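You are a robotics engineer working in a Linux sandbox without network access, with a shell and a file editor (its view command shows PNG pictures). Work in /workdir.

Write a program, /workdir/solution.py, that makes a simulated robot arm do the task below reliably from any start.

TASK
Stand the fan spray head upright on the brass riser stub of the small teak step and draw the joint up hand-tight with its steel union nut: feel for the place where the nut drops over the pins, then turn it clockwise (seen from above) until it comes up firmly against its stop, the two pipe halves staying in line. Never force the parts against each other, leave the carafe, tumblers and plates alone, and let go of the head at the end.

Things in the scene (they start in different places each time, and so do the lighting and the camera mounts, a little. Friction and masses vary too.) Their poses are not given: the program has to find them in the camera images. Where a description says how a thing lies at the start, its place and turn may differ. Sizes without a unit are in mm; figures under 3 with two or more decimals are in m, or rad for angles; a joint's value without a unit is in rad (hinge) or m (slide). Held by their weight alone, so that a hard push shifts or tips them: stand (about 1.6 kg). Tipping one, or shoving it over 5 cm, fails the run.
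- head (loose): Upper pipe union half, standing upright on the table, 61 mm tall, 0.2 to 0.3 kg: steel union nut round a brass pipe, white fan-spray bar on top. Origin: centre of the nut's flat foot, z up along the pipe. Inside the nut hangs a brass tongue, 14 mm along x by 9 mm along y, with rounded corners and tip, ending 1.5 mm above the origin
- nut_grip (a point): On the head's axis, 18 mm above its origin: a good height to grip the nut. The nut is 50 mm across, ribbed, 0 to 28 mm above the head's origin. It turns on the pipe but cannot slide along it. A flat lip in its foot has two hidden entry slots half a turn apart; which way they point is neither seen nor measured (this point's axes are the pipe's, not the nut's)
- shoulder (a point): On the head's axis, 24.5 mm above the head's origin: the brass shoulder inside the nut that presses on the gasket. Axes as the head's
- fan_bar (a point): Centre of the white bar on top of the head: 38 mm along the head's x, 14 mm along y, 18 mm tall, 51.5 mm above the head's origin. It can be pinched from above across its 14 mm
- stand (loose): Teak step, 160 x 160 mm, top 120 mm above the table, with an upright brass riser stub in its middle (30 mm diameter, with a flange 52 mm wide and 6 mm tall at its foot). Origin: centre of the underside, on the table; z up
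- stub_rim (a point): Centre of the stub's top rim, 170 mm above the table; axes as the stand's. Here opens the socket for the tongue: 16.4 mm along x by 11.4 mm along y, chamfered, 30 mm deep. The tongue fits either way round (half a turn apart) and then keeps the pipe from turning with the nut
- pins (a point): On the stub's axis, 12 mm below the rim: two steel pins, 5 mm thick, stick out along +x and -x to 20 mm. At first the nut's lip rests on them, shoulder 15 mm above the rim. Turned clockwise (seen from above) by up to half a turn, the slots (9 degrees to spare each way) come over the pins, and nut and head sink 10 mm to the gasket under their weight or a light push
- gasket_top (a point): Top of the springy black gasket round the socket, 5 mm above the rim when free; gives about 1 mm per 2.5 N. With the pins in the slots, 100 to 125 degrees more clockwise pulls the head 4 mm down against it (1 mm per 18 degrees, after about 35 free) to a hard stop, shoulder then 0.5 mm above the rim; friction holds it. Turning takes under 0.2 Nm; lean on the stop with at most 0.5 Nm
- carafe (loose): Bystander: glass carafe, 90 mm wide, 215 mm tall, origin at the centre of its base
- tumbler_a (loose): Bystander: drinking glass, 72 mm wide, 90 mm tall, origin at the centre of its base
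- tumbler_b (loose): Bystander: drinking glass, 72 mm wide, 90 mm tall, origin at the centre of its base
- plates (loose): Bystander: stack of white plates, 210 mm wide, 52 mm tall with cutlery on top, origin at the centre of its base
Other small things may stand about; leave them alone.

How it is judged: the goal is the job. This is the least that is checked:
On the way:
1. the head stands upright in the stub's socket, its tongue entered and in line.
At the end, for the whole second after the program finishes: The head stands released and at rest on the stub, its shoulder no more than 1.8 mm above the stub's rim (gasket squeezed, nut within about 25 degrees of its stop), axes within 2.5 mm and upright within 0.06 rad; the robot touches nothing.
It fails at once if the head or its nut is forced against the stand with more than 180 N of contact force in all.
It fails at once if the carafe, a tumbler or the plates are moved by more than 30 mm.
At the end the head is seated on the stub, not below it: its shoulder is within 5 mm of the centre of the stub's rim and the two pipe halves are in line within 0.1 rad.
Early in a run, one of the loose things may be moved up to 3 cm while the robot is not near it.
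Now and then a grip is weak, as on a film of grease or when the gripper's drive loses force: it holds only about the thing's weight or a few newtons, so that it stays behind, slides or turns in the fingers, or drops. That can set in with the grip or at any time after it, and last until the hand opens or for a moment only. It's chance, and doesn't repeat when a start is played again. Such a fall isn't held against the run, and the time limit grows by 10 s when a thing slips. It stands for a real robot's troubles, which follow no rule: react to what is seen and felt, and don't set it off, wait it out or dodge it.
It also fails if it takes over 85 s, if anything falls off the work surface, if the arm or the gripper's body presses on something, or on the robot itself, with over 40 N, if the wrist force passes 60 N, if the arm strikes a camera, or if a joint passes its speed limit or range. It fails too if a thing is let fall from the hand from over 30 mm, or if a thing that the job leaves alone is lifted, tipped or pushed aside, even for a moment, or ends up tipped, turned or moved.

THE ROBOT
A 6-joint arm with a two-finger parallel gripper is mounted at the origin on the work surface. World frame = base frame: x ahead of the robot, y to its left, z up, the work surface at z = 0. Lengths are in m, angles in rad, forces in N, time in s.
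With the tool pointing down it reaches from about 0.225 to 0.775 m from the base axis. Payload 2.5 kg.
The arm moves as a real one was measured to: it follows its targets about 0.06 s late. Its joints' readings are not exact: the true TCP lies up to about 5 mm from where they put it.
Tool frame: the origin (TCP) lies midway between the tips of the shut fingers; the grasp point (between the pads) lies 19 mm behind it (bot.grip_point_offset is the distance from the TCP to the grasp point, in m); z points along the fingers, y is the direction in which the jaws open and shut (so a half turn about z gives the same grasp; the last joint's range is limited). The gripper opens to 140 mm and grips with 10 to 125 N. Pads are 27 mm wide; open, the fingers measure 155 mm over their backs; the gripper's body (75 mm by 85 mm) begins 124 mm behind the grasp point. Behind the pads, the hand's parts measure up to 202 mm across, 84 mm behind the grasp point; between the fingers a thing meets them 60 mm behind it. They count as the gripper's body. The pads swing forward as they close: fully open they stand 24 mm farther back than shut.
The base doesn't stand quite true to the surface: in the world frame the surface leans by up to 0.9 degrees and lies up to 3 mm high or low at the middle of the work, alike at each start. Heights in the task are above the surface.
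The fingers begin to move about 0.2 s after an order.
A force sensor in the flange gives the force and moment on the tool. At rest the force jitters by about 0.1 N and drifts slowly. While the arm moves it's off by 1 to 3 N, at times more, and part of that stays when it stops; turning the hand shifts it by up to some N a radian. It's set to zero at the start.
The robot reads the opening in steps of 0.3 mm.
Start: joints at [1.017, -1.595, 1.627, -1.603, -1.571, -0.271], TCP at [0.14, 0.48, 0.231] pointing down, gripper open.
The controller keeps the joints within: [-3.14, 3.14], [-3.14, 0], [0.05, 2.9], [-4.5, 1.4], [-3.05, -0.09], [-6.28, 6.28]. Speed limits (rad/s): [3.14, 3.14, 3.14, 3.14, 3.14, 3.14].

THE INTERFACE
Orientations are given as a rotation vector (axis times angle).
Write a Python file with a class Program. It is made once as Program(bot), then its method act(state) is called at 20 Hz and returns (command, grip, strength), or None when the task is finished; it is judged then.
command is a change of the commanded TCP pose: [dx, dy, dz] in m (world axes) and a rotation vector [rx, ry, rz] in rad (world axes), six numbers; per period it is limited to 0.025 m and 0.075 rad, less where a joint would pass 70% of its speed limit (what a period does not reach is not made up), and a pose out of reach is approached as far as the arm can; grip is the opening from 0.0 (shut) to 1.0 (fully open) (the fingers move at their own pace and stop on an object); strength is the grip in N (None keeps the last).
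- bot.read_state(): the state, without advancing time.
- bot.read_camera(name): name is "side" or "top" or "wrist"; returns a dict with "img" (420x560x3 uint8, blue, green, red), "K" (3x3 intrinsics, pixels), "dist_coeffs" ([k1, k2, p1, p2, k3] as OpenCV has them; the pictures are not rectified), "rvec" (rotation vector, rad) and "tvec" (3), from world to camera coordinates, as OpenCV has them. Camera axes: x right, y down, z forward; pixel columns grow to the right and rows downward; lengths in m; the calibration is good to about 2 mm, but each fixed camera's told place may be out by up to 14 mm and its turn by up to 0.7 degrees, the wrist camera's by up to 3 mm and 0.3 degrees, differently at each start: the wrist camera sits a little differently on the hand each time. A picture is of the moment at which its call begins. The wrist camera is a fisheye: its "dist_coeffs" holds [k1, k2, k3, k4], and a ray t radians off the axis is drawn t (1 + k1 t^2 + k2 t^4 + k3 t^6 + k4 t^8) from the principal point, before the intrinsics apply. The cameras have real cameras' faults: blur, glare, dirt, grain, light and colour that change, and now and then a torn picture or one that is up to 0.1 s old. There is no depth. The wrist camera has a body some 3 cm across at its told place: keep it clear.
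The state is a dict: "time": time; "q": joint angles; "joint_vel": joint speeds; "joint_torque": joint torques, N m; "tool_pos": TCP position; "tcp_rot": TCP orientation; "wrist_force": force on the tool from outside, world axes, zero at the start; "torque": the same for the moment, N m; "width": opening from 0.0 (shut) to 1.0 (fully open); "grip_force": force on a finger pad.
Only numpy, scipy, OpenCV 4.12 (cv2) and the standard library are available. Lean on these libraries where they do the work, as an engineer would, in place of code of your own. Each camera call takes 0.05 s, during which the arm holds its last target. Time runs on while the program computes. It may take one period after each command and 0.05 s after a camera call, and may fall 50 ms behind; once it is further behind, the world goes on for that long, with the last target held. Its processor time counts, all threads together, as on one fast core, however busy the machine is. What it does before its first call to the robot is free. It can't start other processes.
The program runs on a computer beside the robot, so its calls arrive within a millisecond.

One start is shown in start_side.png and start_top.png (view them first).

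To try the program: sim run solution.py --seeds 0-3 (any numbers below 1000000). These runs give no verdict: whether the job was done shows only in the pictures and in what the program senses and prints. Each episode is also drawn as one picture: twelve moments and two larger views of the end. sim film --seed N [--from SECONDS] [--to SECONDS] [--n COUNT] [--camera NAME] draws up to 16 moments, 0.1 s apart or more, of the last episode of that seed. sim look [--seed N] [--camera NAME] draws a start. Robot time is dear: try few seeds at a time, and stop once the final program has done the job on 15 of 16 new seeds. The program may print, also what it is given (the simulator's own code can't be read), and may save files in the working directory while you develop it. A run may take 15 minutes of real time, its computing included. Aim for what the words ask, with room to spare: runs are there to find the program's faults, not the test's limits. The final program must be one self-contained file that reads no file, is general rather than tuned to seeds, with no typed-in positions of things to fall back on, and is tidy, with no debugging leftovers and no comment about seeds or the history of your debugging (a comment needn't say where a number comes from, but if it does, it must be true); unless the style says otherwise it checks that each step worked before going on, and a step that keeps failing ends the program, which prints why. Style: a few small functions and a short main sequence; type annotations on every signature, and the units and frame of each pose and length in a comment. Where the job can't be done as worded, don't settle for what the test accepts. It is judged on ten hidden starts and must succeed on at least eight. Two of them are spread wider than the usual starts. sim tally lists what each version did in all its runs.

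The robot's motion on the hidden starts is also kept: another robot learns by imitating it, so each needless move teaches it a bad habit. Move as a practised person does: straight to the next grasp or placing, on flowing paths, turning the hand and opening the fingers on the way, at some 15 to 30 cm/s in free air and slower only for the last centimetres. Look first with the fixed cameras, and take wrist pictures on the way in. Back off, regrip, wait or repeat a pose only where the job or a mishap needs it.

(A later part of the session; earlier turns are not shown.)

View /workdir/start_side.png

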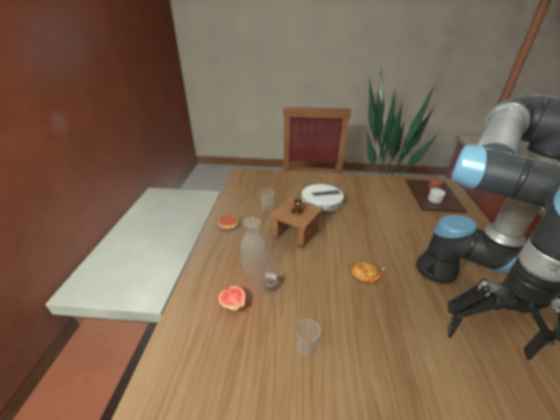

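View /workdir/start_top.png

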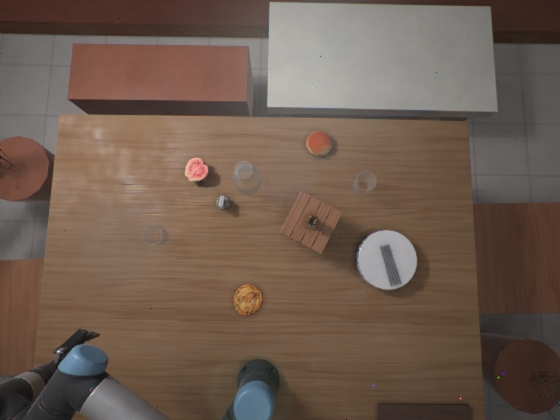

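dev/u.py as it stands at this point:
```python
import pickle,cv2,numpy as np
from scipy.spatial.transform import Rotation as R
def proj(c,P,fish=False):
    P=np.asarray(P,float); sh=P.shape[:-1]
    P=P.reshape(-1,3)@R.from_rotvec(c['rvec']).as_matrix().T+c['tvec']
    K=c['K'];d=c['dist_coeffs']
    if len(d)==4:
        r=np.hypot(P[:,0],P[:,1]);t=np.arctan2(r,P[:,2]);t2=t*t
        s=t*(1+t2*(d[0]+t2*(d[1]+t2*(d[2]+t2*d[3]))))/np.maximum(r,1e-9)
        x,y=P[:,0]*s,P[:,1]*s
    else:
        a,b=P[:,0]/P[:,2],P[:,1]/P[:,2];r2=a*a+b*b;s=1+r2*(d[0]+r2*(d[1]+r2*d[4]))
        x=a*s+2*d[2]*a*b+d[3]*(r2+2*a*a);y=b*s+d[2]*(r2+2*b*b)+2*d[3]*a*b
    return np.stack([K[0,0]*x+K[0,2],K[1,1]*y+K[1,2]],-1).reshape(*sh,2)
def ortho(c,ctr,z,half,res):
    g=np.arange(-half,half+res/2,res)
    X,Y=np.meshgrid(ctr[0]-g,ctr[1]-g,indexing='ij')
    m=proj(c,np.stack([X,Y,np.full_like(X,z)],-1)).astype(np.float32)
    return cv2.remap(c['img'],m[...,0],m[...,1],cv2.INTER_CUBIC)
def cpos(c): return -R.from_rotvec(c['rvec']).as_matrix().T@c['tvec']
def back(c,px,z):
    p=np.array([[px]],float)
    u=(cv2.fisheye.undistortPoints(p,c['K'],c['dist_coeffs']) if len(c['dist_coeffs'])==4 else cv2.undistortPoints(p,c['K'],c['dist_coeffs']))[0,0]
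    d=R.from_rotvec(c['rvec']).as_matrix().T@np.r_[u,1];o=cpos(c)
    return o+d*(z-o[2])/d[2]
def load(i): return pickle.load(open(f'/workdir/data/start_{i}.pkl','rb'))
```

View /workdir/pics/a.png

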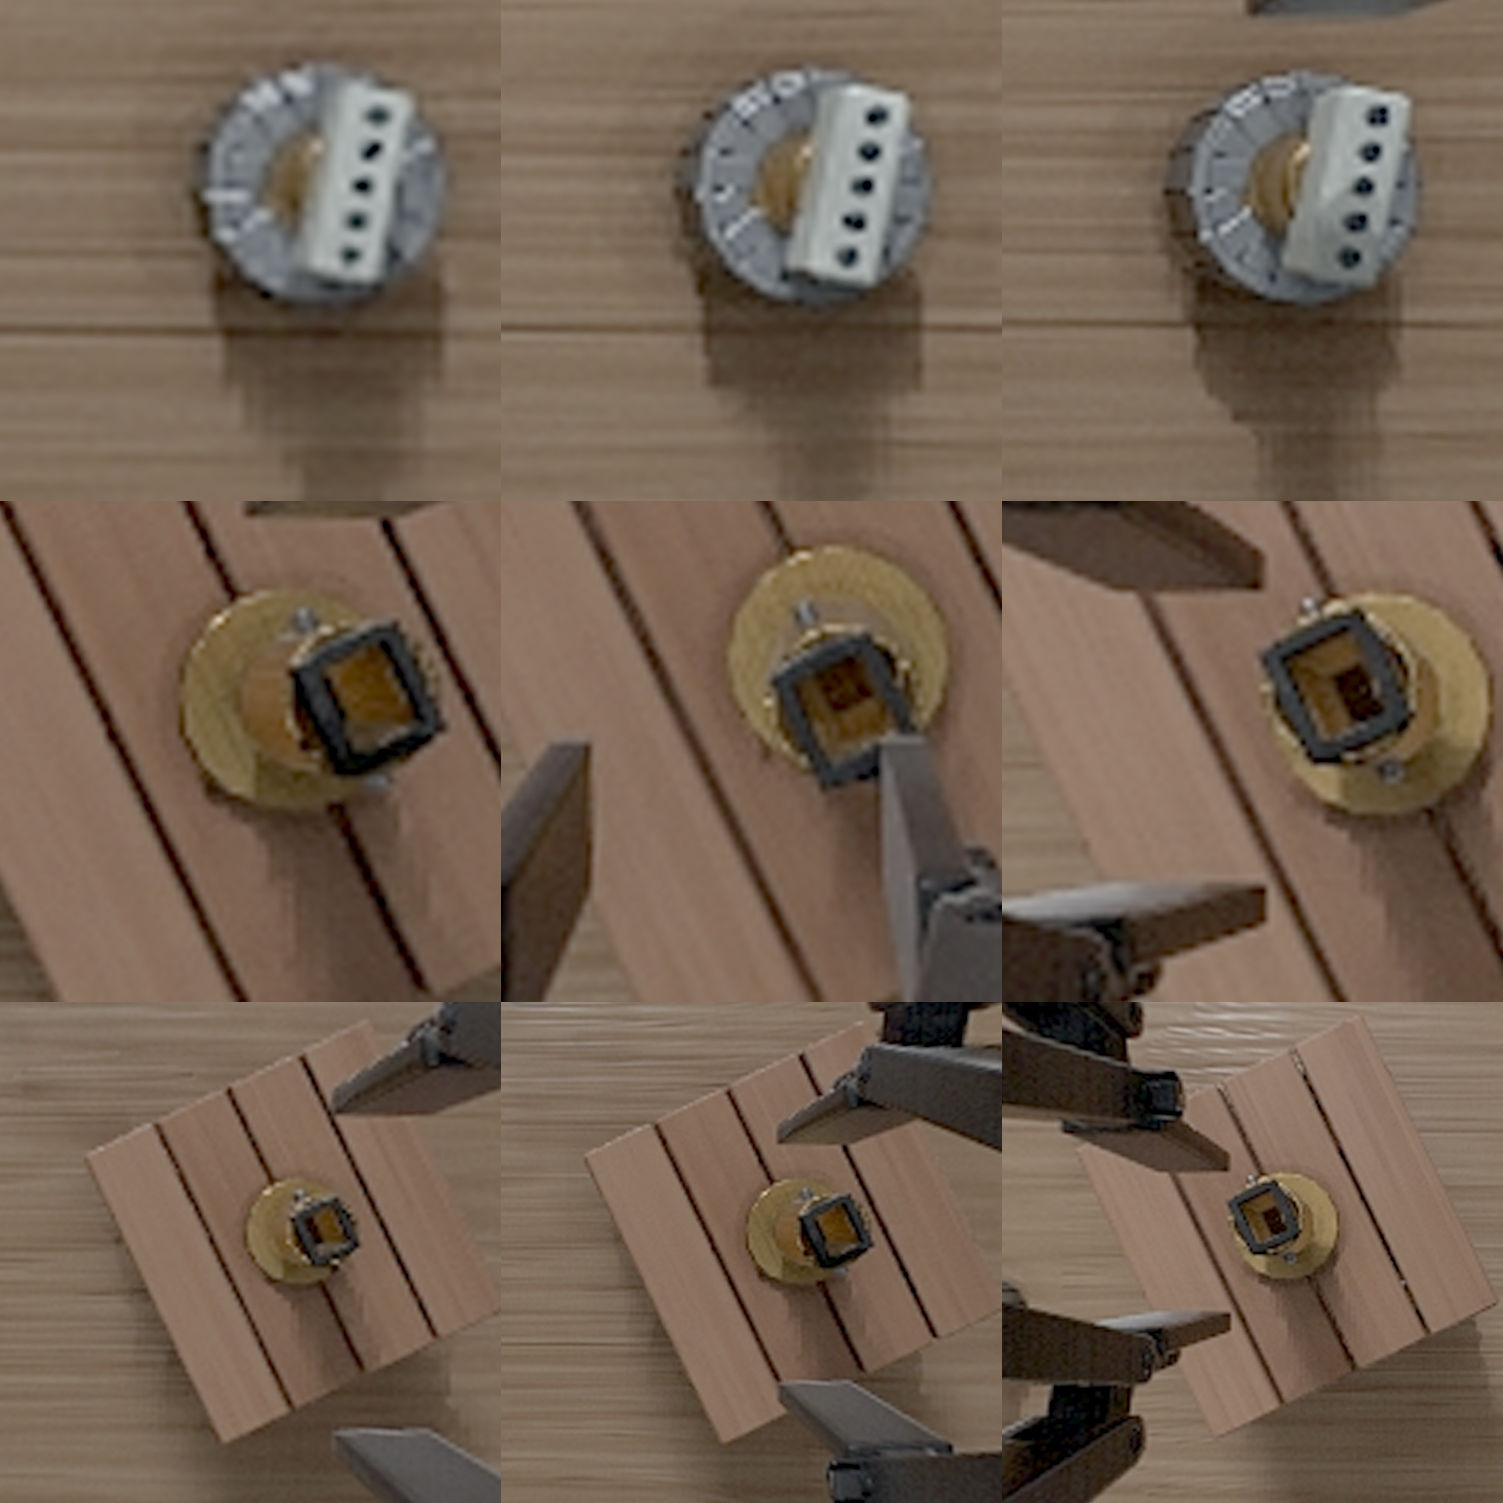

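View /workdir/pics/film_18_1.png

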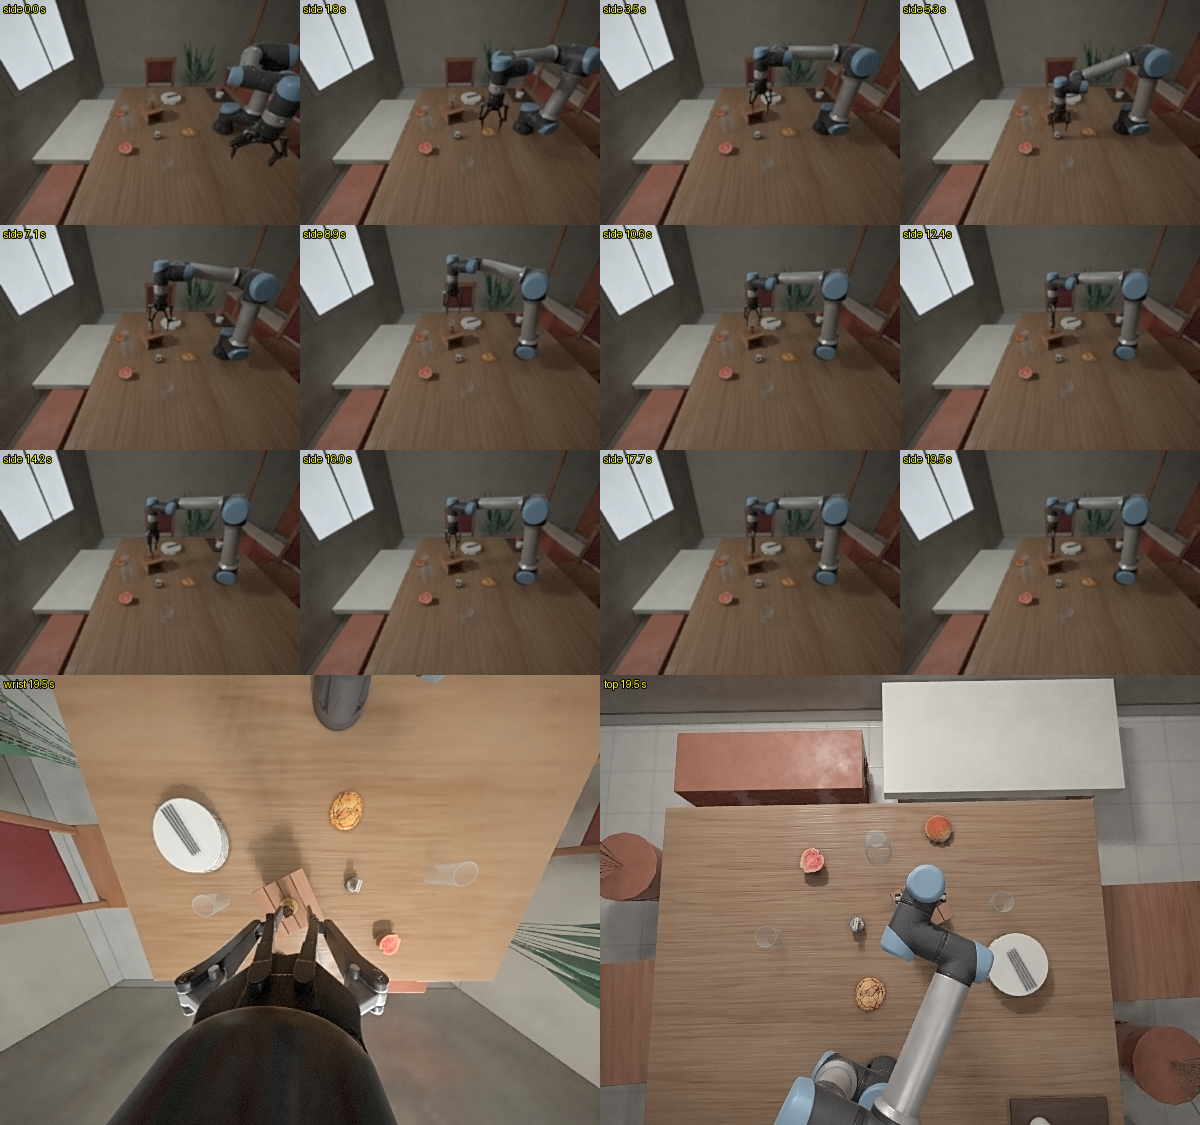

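```bash
cd /workdir; cat > dev/d.py <<'E'
from u import *
g=lambda im:(255*(im/255.)**.6).astype(np.uint8)
rows=[]
for i in range(16):
    d=load(i);c=d['wrist'][0];st=d['state'];Rt=R.from_rotvec(st['tcp_rot'])
    out=[]
    for sg in (-1,1):
        X,Z=np.meshgrid(np.arange(-.03,.03,.00033),np.arange(-.0,-.11,-.00033))
        P=np.stack([X,np.full_like(X,sg*.07),Z],-1)
        m=proj(c,Rt.apply(P.reshape(-1,3)).reshape(P.shape)+st['tool_pos']).astype(np.float32)
        im=g(cv2.remap(c['img'],m[...,0],m[...,1],cv2.INTER_CUBIC))
        cv2.rectangle(im,(int(16.5/.33),int(24/.33)),(int(43.5/.33),int(89/.33)),(0,255,0))
        out.append(im)
    rows.append(np.hstack(out))
cv2.imwrite('/workdir/pics/a.png',np.vstack([np.hstack(rows[i*4:i*4+4]) for i in range(4)]))
cv2.imwrite('/workdir/pics/b.png',np.vstack([np.hstack([cv2.resize(load(i*2+j)['wrist'][0]['img'][210:330,120:420],None,fx=2.5,fy=2.5,interpolation=cv2.INTER_CUBIC) for j in range(2)]) for i in range(4)]))
E
python3 dev/d.py
```

View /workdir/pics/a.png

View /workdir/pics/b.png

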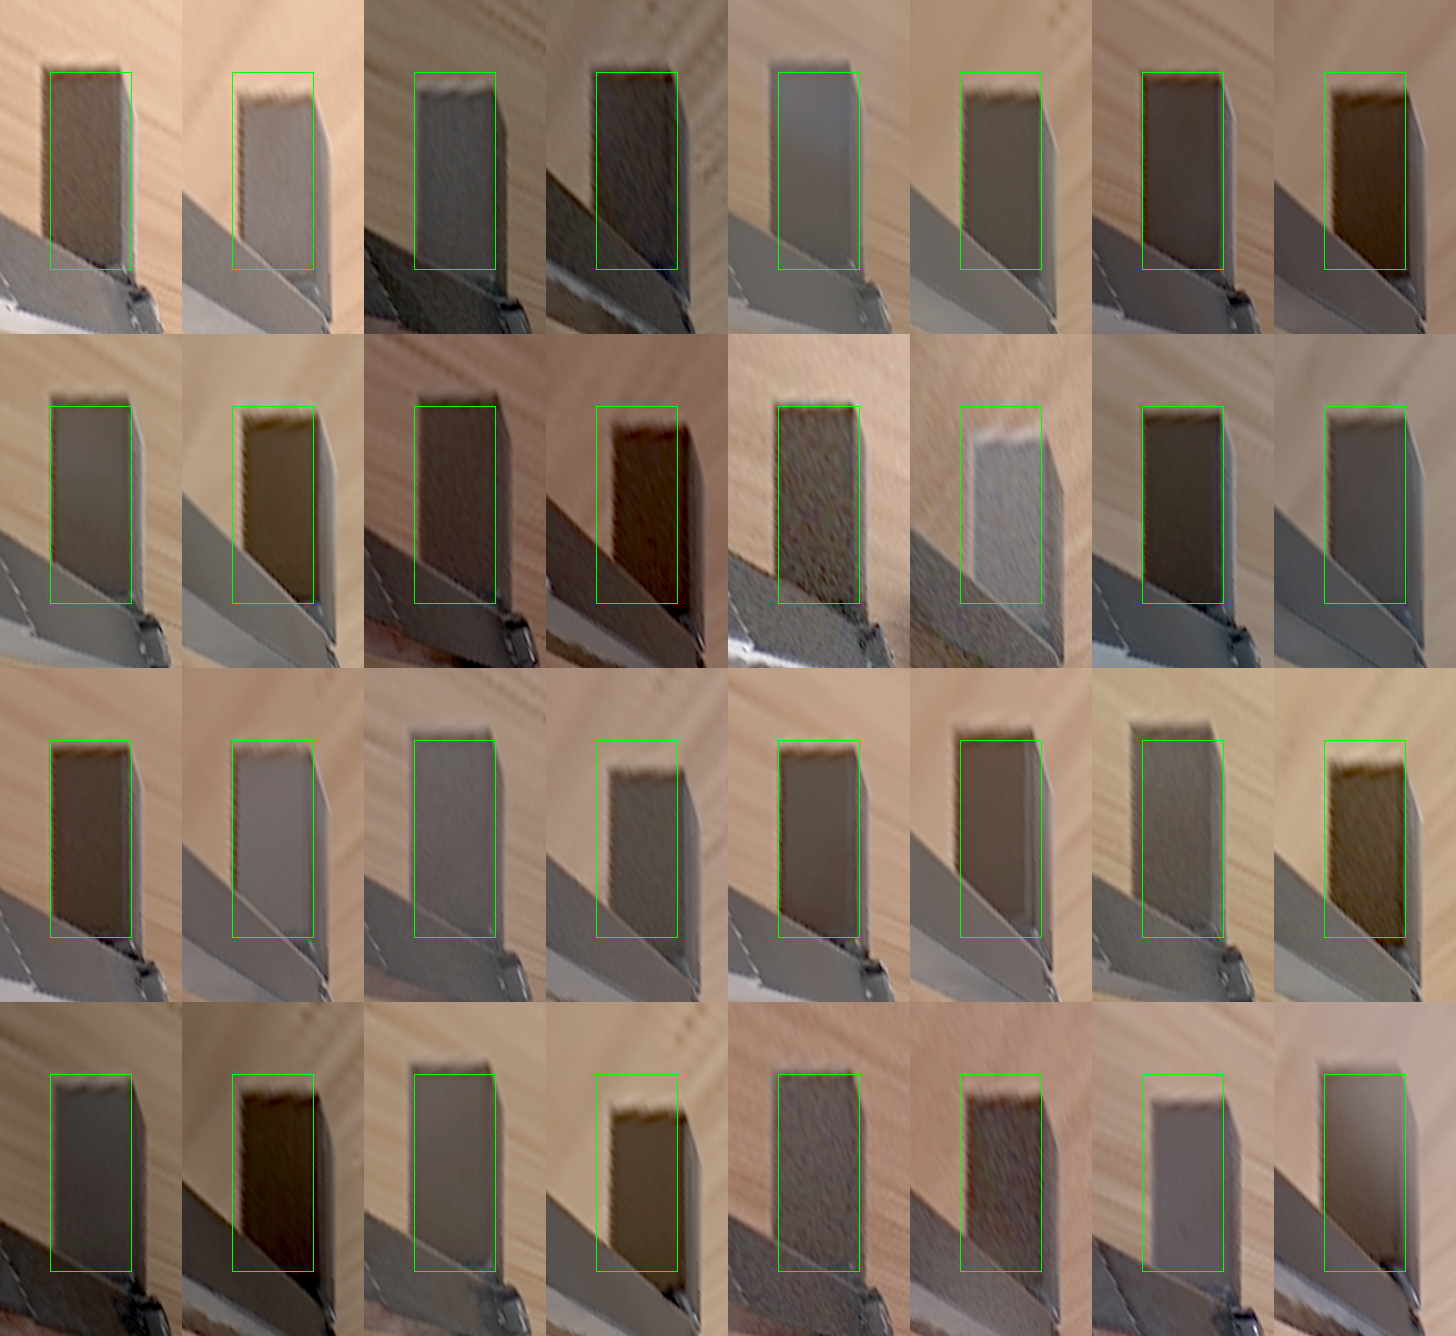

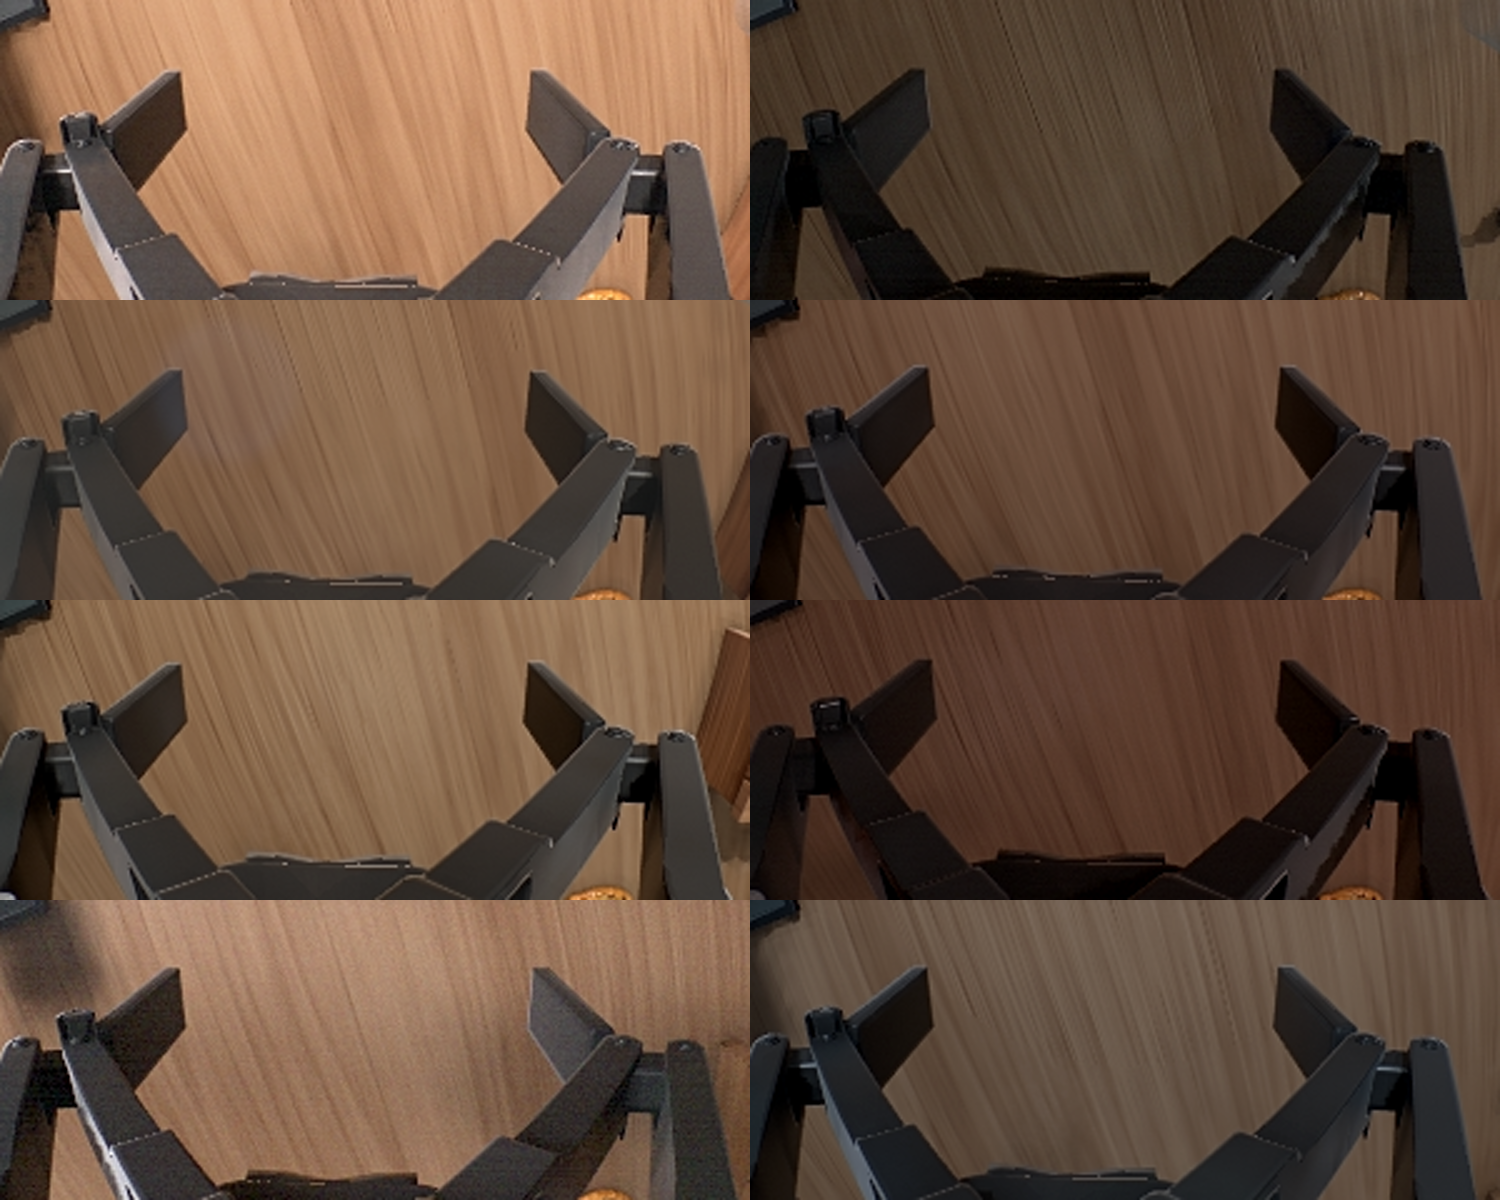

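```bash
cd /workdir; cat > dev/vis.py <<'E'
from __future__ import annotations

from dataclasses import dataclass, replace
from typing import Any, Callable, Iterator, NamedTuple

import cv2
import numpy as np
from scipy.optimize import least_squares
from scipy.spatial.transform import Rotation

cv2.setNumThreads(1)
Array = np.ndarray
MM = 1e-3
UP = np.array([0.0, 0.0, 1.0])

# Part sizes in m, in each part's own frame (z up from its origin).
NUT_RADIUS, NUT_TOP, BAR_TOP = 25 * MM, 28 * MM, 61 * MM
BAR_HALF = (19 * MM, 7 * MM)
NOZZLES = np.arange(-2, 3) * 7 * MM  # x of the dark holes in the bar's top
DECK, DECK_HALF, FLANGE_TOP, FLANGE_RADIUS = 120 * MM, 80 * MM, 126 * MM, 26 * MM
SLAT_GAPS = np.array([-1, 0, 1]) * 40.5 * MM  # y of the dark gaps, which run along x
RIM, GASKET_TOP = 170 * MM, 175 * MM
GASKET_HALF = (11.5 * MM, 9 * MM)  # to the middle of the gasket's frame

# Weights on the logarithms of (blue, green, red).
RED, BLUE, GREY = np.array([0, 0.2, 0.8]), np.array([0.6, 0.4, 0]), np.array([0.3, 0.4, 0.3])
COOL, YELLOW = np.array([1.0, 0, -1.0]), np.array([-0.6, 1.0, -0.4])


def wrap(angle: float, period: float = 2 * np.pi) -> float:
    """The angle (rad) brought within half a period of zero."""
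    return (angle + period / 2) % period - period / 2


def turn(yaw: float) -> Array:
    """Rotation matrix about z."""
    c, s = np.cos(yaw), np.sin(yaw)
    return np.array([[c, -s, 0], [s, c, 0], [0, 0, 1]])


@dataclass
class View:
    """A picture and its camera; x_camera = rot @ (x_world - eye), in m."""

    img: Array
    intrinsics: Array
    dist: Array
    rot: Array
    eye: Array

    @staticmethod
    def of(shot: dict[str, Any]) -> View:
        rot = Rotation.from_rotvec(shot["rvec"]).as_matrix()
        img = np.log(shot["img"].astype(np.float32) + 12)
        return View(img, shot["K"], shot["dist_coeffs"], rot, -rot.T @ shot["tvec"])

    def project(self, points: Array) -> Array:
        """Pixels (..., 2) of world points (..., 3)."""
        local = (points.reshape(-1, 1, 3) - self.eye) @ self.rot.T
        if len(self.dist) == 4:
            flat = local[..., :2] / np.maximum(local[..., 2:], 1e-3)
            pixels = cv2.fisheye.distortPoints(flat, self.intrinsics, self.dist)
        else:
            pixels = cv2.projectPoints(local, np.zeros(3), np.zeros(3), self.intrinsics, self.dist)[0]
        return pixels.reshape(*points.shape[:-1], 2)

    def sample(self, pixels: Array) -> Array:
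        """Log colours at a 2-D grid of pixels."""
        return cv2.remap(self.img, pixels.astype(np.float32), None, cv2.INTER_CUBIC, borderMode=cv2.BORDER_REPLICATE)

    def plan(self, centre: Array, height: float, cells: int, step: float) -> Array:
        """The plane z = height seen from straight above: 2 cells + 1 rows (x) and columns (y) of step m."""
        size, knots = 2 * cells + 1, 33
        ticks = ((np.arange(knots + 2) - 0.5) / knots - 0.5) * size * step
        x, y = np.meshgrid(centre[0] + ticks, centre[1] + ticks, indexing="ij")
        coarse = self.project(np.dstack([x, y, np.full_like(x, height)])).astype(np.float32)
        index = ((np.arange(size) + 0.5) * knots / size + 0.5).astype(np.float32)
        return self.sample(cv2.remap(coarse, *np.meshgrid(index, index), cv2.INTER_LINEAR))


class Layer(NamedTuple):
    """A flat pattern on a part: height and half size in m, and its shade at (x, y) in the part's frame."""

    height: float
    half: float
    colour: Array
    shade: Callable[[Array, Array], Array]
    floor: float  # contrast below which a match counts for less
    ridges: bool = False  # match only thin dark marks


def bar_shade(x: Array, y: Array) -> Array:
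    holes = np.hypot(np.abs(x[..., None] - NOZZLES).min(-1), y) < 2 * MM
    return ((np.abs(x) < BAR_HALF[0]) & (np.abs(y) < BAR_HALF[1])) - 1.0 * holes


def hole_shade(x: Array, y: Array) -> Array:
    return 1.0 * (np.hypot(np.abs(x[..., None] - NOZZLES).min(-1), y) < 2 * MM)


def gap_shade(x: Array, y: Array) -> Array:
    gaps = np.abs(y[..., None] - SLAT_GAPS).min(-1) < 1.5 * MM
    return 1.0 * (gaps & (np.abs(x) < DECK_HALF) & (np.hypot(x, y) > FLANGE_RADIUS))


HEAD_LAYERS = [
    Layer(NUT_TOP - 4 * MM, 38 * MM, COOL, lambda x, y: 1.0 * (np.hypot(x, y) < NUT_RADIUS), 0.08),
    Layer(BAR_TOP, 23 * MM, BLUE, bar_shade, 0.10),
]
STAND_LAYERS = [
    Layer(DECK, 76 * MM, RED, gap_shade, 0.02, True),
    Layer(FLANGE_TOP, 36 * MM, YELLOW, lambda x, y: 1.0 * (np.hypot(x, y) < FLANGE_RADIUS), 0.03),
    Layer(GASKET_TOP - 2 * MM, 20 * MM, RED, lambda x, y: -1.0 * (np.hypot(x, y) < 14 * MM), 0.10),
]


def match_maps(view: View, layer: Layer, centre: Array, cells: int, step: float, yaws: Array) -> Array:
    """Normalised correlation of a layer with the picture, for each yaw and each cell round centre (world, m)."""
    half = round(layer.half / step)
    plane = view.plan(centre, centre[2] + layer.height, cells + half, step) @ layer.colour.astype(np.float32)
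    if layer.ridges:
        width = 2 * round(4 * MM / step) + 1
        plane = np.minimum(cv2.morphologyEx(plane, cv2.MORPH_BLACKHAT, np.ones((width, width))), 0.4)
    size = (2 * half + 1,) * 2
    spread = (cv2.blur(plane**2, size) - cv2.blur(plane, size) ** 2)[half:-half, half:-half]
    ticks = np.linspace(-half, half, 4 * half + 1) * step
    fine = cv2.GaussianBlur(layer.shade(*np.meshgrid(ticks, ticks, indexing="ij")), (0, 0), 1.2).astype(np.float32)
    maps = []
    for yaw in yaws:
        warp = cv2.getRotationMatrix2D((2 * half, 2 * half), np.degrees(yaw), 0.5) - [[0, 0, half], [0, 0, half]]
        pattern = cv2.warpAffine(fine, warp, size, borderMode=cv2.BORDER_REPLICATE)
        pattern = (pattern - pattern.mean()) / (pattern.std() * pattern.size)
        maps.append(cv2.matchTemplate(plane, pattern, cv2.TM_CCORR))
    return np.array(maps) / np.sqrt(np.maximum(spread, 0) + layer.floor**2)


def search(view: View, layers: list[Layer], centre: Array, reach: float, step: float, yaws: Array) -> tuple[Array, float]:
    """Best pose [x, y, z, yaw] (world; m, rad) within reach of centre, and its score (1 is perfect)."""
    cells = round(reach / step)
    score = sum(match_maps(view, layer, centre, cells, step, yaws if i == layer_turns(layers) else yaws[:1]) for i, layer in enumerate(layers))
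    k, row, col = np.unravel_index(score.argmax(), score.shape)
    pose = np.array([centre[0] + (row - cells) * step, centre[1] + (col - cells) * step, centre[2], yaws[k]])
    search.score=score
    return pose, float(score.max()) / len(layers)

def layer_turns(l): return 1 if l is HEAD_LAYERS else 0
E
cat > dev/t1.py <<'E'
from u import *
import vis,time
from vis import *
np.set_printoptions(precision=3,suppress=True,linewidth=200)
gt=pickle.load(open('/workdir/data/gt.pkl','rb'))
for i in range(16):
    v=View.of(load(i)['top'][0]);o=[]
    for k,(L,n) in enumerate(((HEAD_LAYERS,12),(STAND_LAYERS,36))):
        t=time.process_time()
        p,s=search(v,L,np.array([.5,0,0]),.45,.003,np.arange(n)*np.pi/n-np.pi/2)
        t=time.process_time()-t
        m=search.score.max(0)/len(L); r,c=np.unravel_index(m.argmax(),m.shape); m[max(r-15,0):r+15,max(c-15,0):c+15]=0;r,c=np.unravel_index(m.argmax(),m.shape)
        o+=[(p[:2]-gt[i][k][:2])*1000,round(np.degrees(p[3])),round(s,2),'2nd',round(float(m.max()),2),np.array([.5+(r-150)*.003,(c-150)*.003]),round(t,3),'|']
    print(i,*o)
log,pics=pickle.load(open('/workdir/data/p1.pkl','rb'))
for j,c in enumerate(pics):
    v=View.of(c);t=time.process_time()
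    if j<3: p,s=search(v,HEAD_LAYERS,np.array([0.5174,0.116,0]),.06,.0015,np.arange(18)*np.pi/18-np.pi/2)
    else: p,s=search(v,STAND_LAYERS,np.array([0.5622,-0.1258,0]),.06,.002,np.radians(np.arange(15,45,3)))
    print(p,s,time.process_time()-t)
E
python3 dev/t1.py
```

```text
0 [ 1.12  -1.435] 15 0.77 2nd 0.52 [ 0.65  -0.342] 0.031 | [1.272 4.138] -30 0.68 2nd 0.29 [0.758 0.168] 0.106 |
1 [0.571 4.032] -15 0.75 2nd 0.49 [ 0.557 -0.42 ] 0.021 | [0.805 2.838] 25 0.71 2nd 0.26 [0.671 0.186] 0.083 |
2 [2.564 3.523] -15 0.78 2nd 0.47 [ 0.824 -0.024] 0.023 | [ 1.098 -1.103] -25 0.57 2nd 0.29 [0.605 0.024] 0.091 |
3 [-1.536  6.246] 0 0.8 2nd 0.48 [ 0.689 -0.429] 0.02 | [-0.523  7.175] 5 0.65 2nd 0.26 [ 0.917 -0.126] 0.081 |
4 [0.489 2.034] -15 0.77 2nd 0.46 [ 0.575 -0.318] 0.023 | [ 1.641 -1.274] -25 0.73 2nd 0.29 [ 0.818 -0.234] 0.104 |
5 [3.02  3.134] -45 0.77 2nd 0.41 [0.827 0.   ] 0.027 | [1.758 5.392] -15 0.62 2nd 0.25 [ 0.806 -0.24 ] 0.093 |
6 [0.463 3.734] 0 0.63 2nd 0.55 [ 0.65  -0.351] 0.021 | [0.149 1.471] -5 0.58 2nd 0.33 [0.065 0.003] 0.081 |
7 [2.391 4.676] 0 0.79 2nd 0.46 [ 0.641 -0.384] 0.02 | [0.407 1.983] -15 0.73 2nd 0.29 [0.695 0.156] 0.089 |
8 [ 1.899 -0.45 ] -15 0.74 2nd 0.5 [ 0.641 -0.393] 0.022 | [-1.49   2.342] 15 0.75 2nd 0.3 [ 0.917 -0.06 ] 0.101 |
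9 [3.044 4.326] 30 0.71 2nd 0.46 [ 0.839 -0.015] 0.023 | [0.32  7.756] 15 0.61 2nd 0.28 [ 0.062 -0.051] 0.117 |
10 [ 2.055 -2.264] 30 0.8 2nd 0.5 [ 0.602 -0.351] 0.023 | [-0.357  3.346] -20 0.71 2nd 0.28 [ 0.914 -0.054] 0.112 |
11 [3.156 3.68 ] -45 0.72 2nd 0.35 [ 0.671 -0.381] 0.034 | [-1.883  2.296] -25 0.55 2nd 0.22 [ 0.392 -0.384] 0.128 |
12 [3.037 7.444] -30 0.77 2nd 0.47 [0.782 0.027] 0.035 | [1.286 2.214] -20 0.65 2nd 0.27 [ 0.911 -0.081] 0.128 |
13 [3.767 5.729] -30 0.76 2nd 0.43 [0.803 0.033] 0.032 | [-2.261  6.997] -15 0.62 2nd 0.34 [ 0.425 -0.204] 0.093 |
14 [4.9   1.508] 30 0.74 2nd 0.47 [ 0.662 -0.396] 0.024 | [4.818 2.018] 20 0.67 2nd 0.28 [ 0.662 -0.258] 0.108 |
15 [2.544 0.018] -30 0.78 2nd 0.45 [ 0.641 -0.402] 0.024 | [ 5.149 15.286] -25 0.73 2nd 0.29 [ 0.809 -0.231] 0.081 |
[ 0.531  0.093  0.    -0.175] 0.7281311750411987 0.006518409000000336
[ 0.531  0.095  0.    -0.175] 0.7005581855773926 0.0061862040000000285
[ 0.531  0.095  0.    -0.175] 0.6280781030654907 0.005651360999999966
[ 0.572 -0.148  0.     0.471] 0.5881684621175131 0.014430944999999973
[ 0.572 -0.148  0.     0.471] 0.5908112525939941 0.015048403999999849
[ 0.572 -0.148  0.     0.471] 0.5972791910171509 0.014858809999999778
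[ 0.572 -0.144  0.     0.471] 0.6084765990575155 0.014534054999999935
[ 0.574 -0.144  0.     0.419] 0.5831091006596884 0.014956435000000212
[ 0.576 -0.146  0.     0.471] 0.5294778347015381 0.013818303999999948
```

```bash
cd /workdir; cat >> dev/vis.py <<'E'


class Edges(NamedTuple):
    """Sample points on a part's outlines, in its frame (m); colour rises along normal, or dips for a line."""

    points: Array
    normals: Array
    walls: Array  # a wall of this height below the point carries the outline down where it is in view
    colours: Array
    lines: Array
    weights: Array


def outline(points: Array, normals: Array, colour: Array, wall: float = 0.0, line: bool = False, weight: float = 1.0) -> Edges:
    n = len(points)
    return Edges(points, np.broadcast_to(normals, (n, 3)), np.full(n, wall), np.tile(colour, (n, 1)), np.full(n, line), np.full(n, weight))


def join(parts: list[Edges]) -> Edges:
    return Edges(*map(np.concatenate, zip(*parts)))


def head_edges() -> Edges:
    x, y, _ = np.eye(3)
    holes = np.outer(NOZZLES, x) + BAR_TOP * UP
    parts = [outline(holes, n, GREY, line=True, weight=2.0) for n in (x, y)]
    for side in (-1, 1):
        ends = np.linspace([side * BAR_HALF[0], -5 * MM, BAR_TOP], [side * BAR_HALF[0], 5 * MM, BAR_TOP], 5)
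        flanks = np.linspace([-16 * MM, side * BAR_HALF[1], BAR_TOP], [16 * MM, side * BAR_HALF[1], BAR_TOP], 9)
        parts += [outline(ends, side * x, -BLUE, 18 * MM), outline(flanks, side * y, -BLUE, 18 * MM)]
    return join(parts)


def stand_edges() -> Edges:
    x, y, _ = np.eye(3)
    parts = []
    for gap in SLAT_GAPS:
        points = np.linspace([-74 * MM, gap, DECK], [74 * MM, gap, DECK], 25)
        parts.append(outline(points[np.hypot(*points.T[:2]) > FLANGE_RADIUS + 5 * MM], y, RED, line=True, weight=0.6))
    angles = np.linspace(0, 2 * np.pi, 36, endpoint=False)
    radial = np.column_stack([np.cos(angles), np.sin(angles), 0 * angles])
    parts.append(outline(FLANGE_RADIUS * radial + FLANGE_TOP * UP, radial, -4 * YELLOW, FLANGE_TOP - DECK, weight=0.7))
    z = (RIM + GASKET_TOP) / 2
    for side in (-1, 1):
        ends = np.linspace([side * GASKET_HALF[0], -5 * MM, z], [side * GASKET_HALF[0], 5 * MM, z], 6)
        flanks = np.linspace([-7 * MM, side * GASKET_HALF[1], z], [7 * MM, side * GASKET_HALF[1], z], 8)
        parts += [outline(ends, x, RED, line=True), outline(flanks, y, RED, line=True)]
    return join(parts)


def place(pose: Array, points: Array) -> Array:
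    """Points of a part in the world, for its pose [x, y, z, yaw]."""
    return points @ turn(pose[3]).T + pose[:3]


def find_edges(view: View, pixels: Array, across: Array, edges: Edges, reach: int) -> tuple[Array, Array]:
    """Offset (px) of the strongest fitting edge within reach of each pixel, and its contrast."""
    ticks = np.arange(-2 * reach - 4, 2 * reach + 5) / 2
    along = across[:, ::-1] * [1, -1]
    grid = pixels[:, None] + ticks[:, None] * across[:, None]
    colours = sum(view.sample(grid + shift * along[:, None]) for shift in (-0.6, 0.6)) / 2
    shade = cv2.GaussianBlur(np.einsum("ntc,nc->nt", colours, edges.colours), (5, 1), 1.0)
    step = shade[:, 6:-2] - shade[:, 2:-6]
    dip = (shade[:, 8:] + shade[:, :-8]) / 2 - shade[:, 4:-4]
    response = np.where(edges.lines[:, None], dip, step)
    best = response[:, 1:-1].argmax(1) + 1
    before, peak, after = (response[np.arange(len(best)), best + k] for k in (-1, 0, 1))
    shift = (after - before) / np.maximum(2 * (2 * peak - before - after), 1e-6)
    return ticks[4:-4][best] + np.clip(shift, -1, 1) / 2, np.where(peak >= np.maximum(before, after), peak, 0)


def fit(view: View, edges: Edges, guess: Array, spread: Array, reaches=(4, 2, 2)) -> tuple[Array, float]:
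    """Pose [x, y, z, yaw] that lays the edges on the picture, held to guess by spread, and the share that fit."""
    pose = guess.copy()
    facing = np.einsum("ni,ni->n", edges.normals @ turn(pose[3]).T, view.eye - place(pose, edges.points)) > 0
    points = edges.points - np.outer(edges.walls * facing, UP)
    for reach in reaches:
        pixels = view.project(place(pose, points))
        across = view.project(place(pose, points + MM * edges.normals)) - pixels
        across /= np.linalg.norm(across, axis=1, keepdims=True)
        offsets, contrast = find_edges(view, pixels, across, edges, reach)
        weights = edges.weights * np.clip(contrast / 0.15, 0, 1)
        slopes = np.column_stack([((view.project(place(pose + 0.01 * d, points)) - pixels) * across).sum(1) / 0.01 for d in np.diag(spread)])
        change = np.zeros(4)
        for scale in (2.0, 1.0, 0.6, 0.4, 0.4):
            w = (weights / 0.5) ** 2 / (1 + ((offsets - slopes @ change) / scale) ** 2)
            change = np.linalg.solve(slopes.T * w @ slopes + np.eye(4), slopes.T * w @ offsets + (guess - pose) / spread)
        pose = pose + change * spread
    res = offsets - slopes @ change
    fit.dbg = (pixels, across, offsets, contrast, res)
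    return pose, float(np.mean((np.abs(res) < 0.7) & (contrast > 0.05)))
HEAD_EDGES, STAND_EDGES = head_edges(), stand_edges()
E
cat >> dev/u.py <<'E'
def draw(c,dbg,S=8,size=500):
    px,ac,off,con,res=dbg
    ctr=(px.max(0)+px.min(0))/2; S=size/((px.max(0)-px.min(0)).max()+24)
    M=np.array([[S,0,size/2-S*ctr[0]],[0,S,size/2-S*ctr[1]]])
    im=cv2.warpAffine((255*(c['img']/255.)**.6).astype(np.uint8),M,(size,size),flags=cv2.INTER_CUBIC)
    for p,a,o,k,r in zip(px,ac,off,con,res):
        q=M@np.r_[p+a*(o-r),1]; q2=M@np.r_[p+a*o,1]
        cv2.circle(im,tuple(q.round().astype(int)),1,(0,255,0),-1)
        if k>.05: cv2.line(im,tuple(q.round().astype(int)),tuple(q2.round().astype(int)),(0,0,255),1)
    return im
def grid(ims,n):
    ims=list(ims)
    while len(ims)%n: ims.append(ims[0]*0)
    return np.vstack([np.hstack(ims[i:i+n]) for i in range(0,len(ims),n)])
E
cat > dev/t2.py <<'E'
from u import *
import vis,time
from vis import *
np.set_printoptions(precision=2,suppress=True,linewidth=200)
log,pics=pickle.load(open('/workdir/data/p1.pkl','rb'));ims=[];pl=[[],[]]
for j,c in enumerate(pics):
    v=View.of(c)
    if j<3: p,s=search(v,HEAD_LAYERS,np.array([0.5174,0.116,0]),.06,.0015,np.arange(18)*np.pi/18-np.pi/2)
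    else: p,s=search(v,STAND_LAYERS,np.array([0.5622,-0.1258,0]),.06,.002,np.radians(np.arange(15,45,3)))
    t=time.process_time()
    p,s=fit(v,HEAD_EDGES if j<3 else STAND_EDGES,p,np.array([.005,.005,.005,.1]))
    print(p[:3]*1000,np.degrees(p[3]),s,time.process_time()-t); ims.append(draw(c,fit.dbg))
    if j>=3:
      for k,(z,h) in enumerate(((.1725,.025),(.12,.09))):
        g=np.linspace(-h,h,501);X,Y=np.meshgrid(g,g)
        pl[k].append(np.exp(v.sample(v.project(place(p,np.dstack([X,Y,X*0+z])))))-12)
cv2.imwrite('/workdir/pics/a.png',grid(ims,3))
cv2.imwrite('/workdir/pics/b.png',np.hstack([np.clip(np.median(q[2:],0)*2.2,0,255).astype(np.uint8) for q in pl]))
E
python3 dev/t2.py
```

View /workdir/pics/a.png

View /workdir/pics/b.png

```text
[530.49  93.64   0.07] -11.47728710197109 0.8947368421052632 0.004518887999999999
[530.18  94.54   1.46] -11.152160844396214 0.8947368421052632 0.0033592659999999164
[530.05  95.25   3.86] -10.675754838865949 0.7368421052631579 0.002976472999999924
[ 571.82 -149.44   -2.02] 25.574735402726688 0.8359375 0.004307470999999952
[ 571.66 -148.96   -1.71] 25.62920868506159 0.796875 0.005143123999999943
[ 572.06 -148.93   -3.01] 25.657738381051942 0.8046875 0.0038893209999999456
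[ 571.04 -144.74    0.08] 25.579169418463184 0.7265625 0.0036990230000000235
[ 574.24 -143.67   -1.36] 25.520405118335145 0.7265625 0.0037553809999999466
[ 575.91 -147.39   -3.34] 25.61771922089331 0.6953125 0.004153503000000391
```

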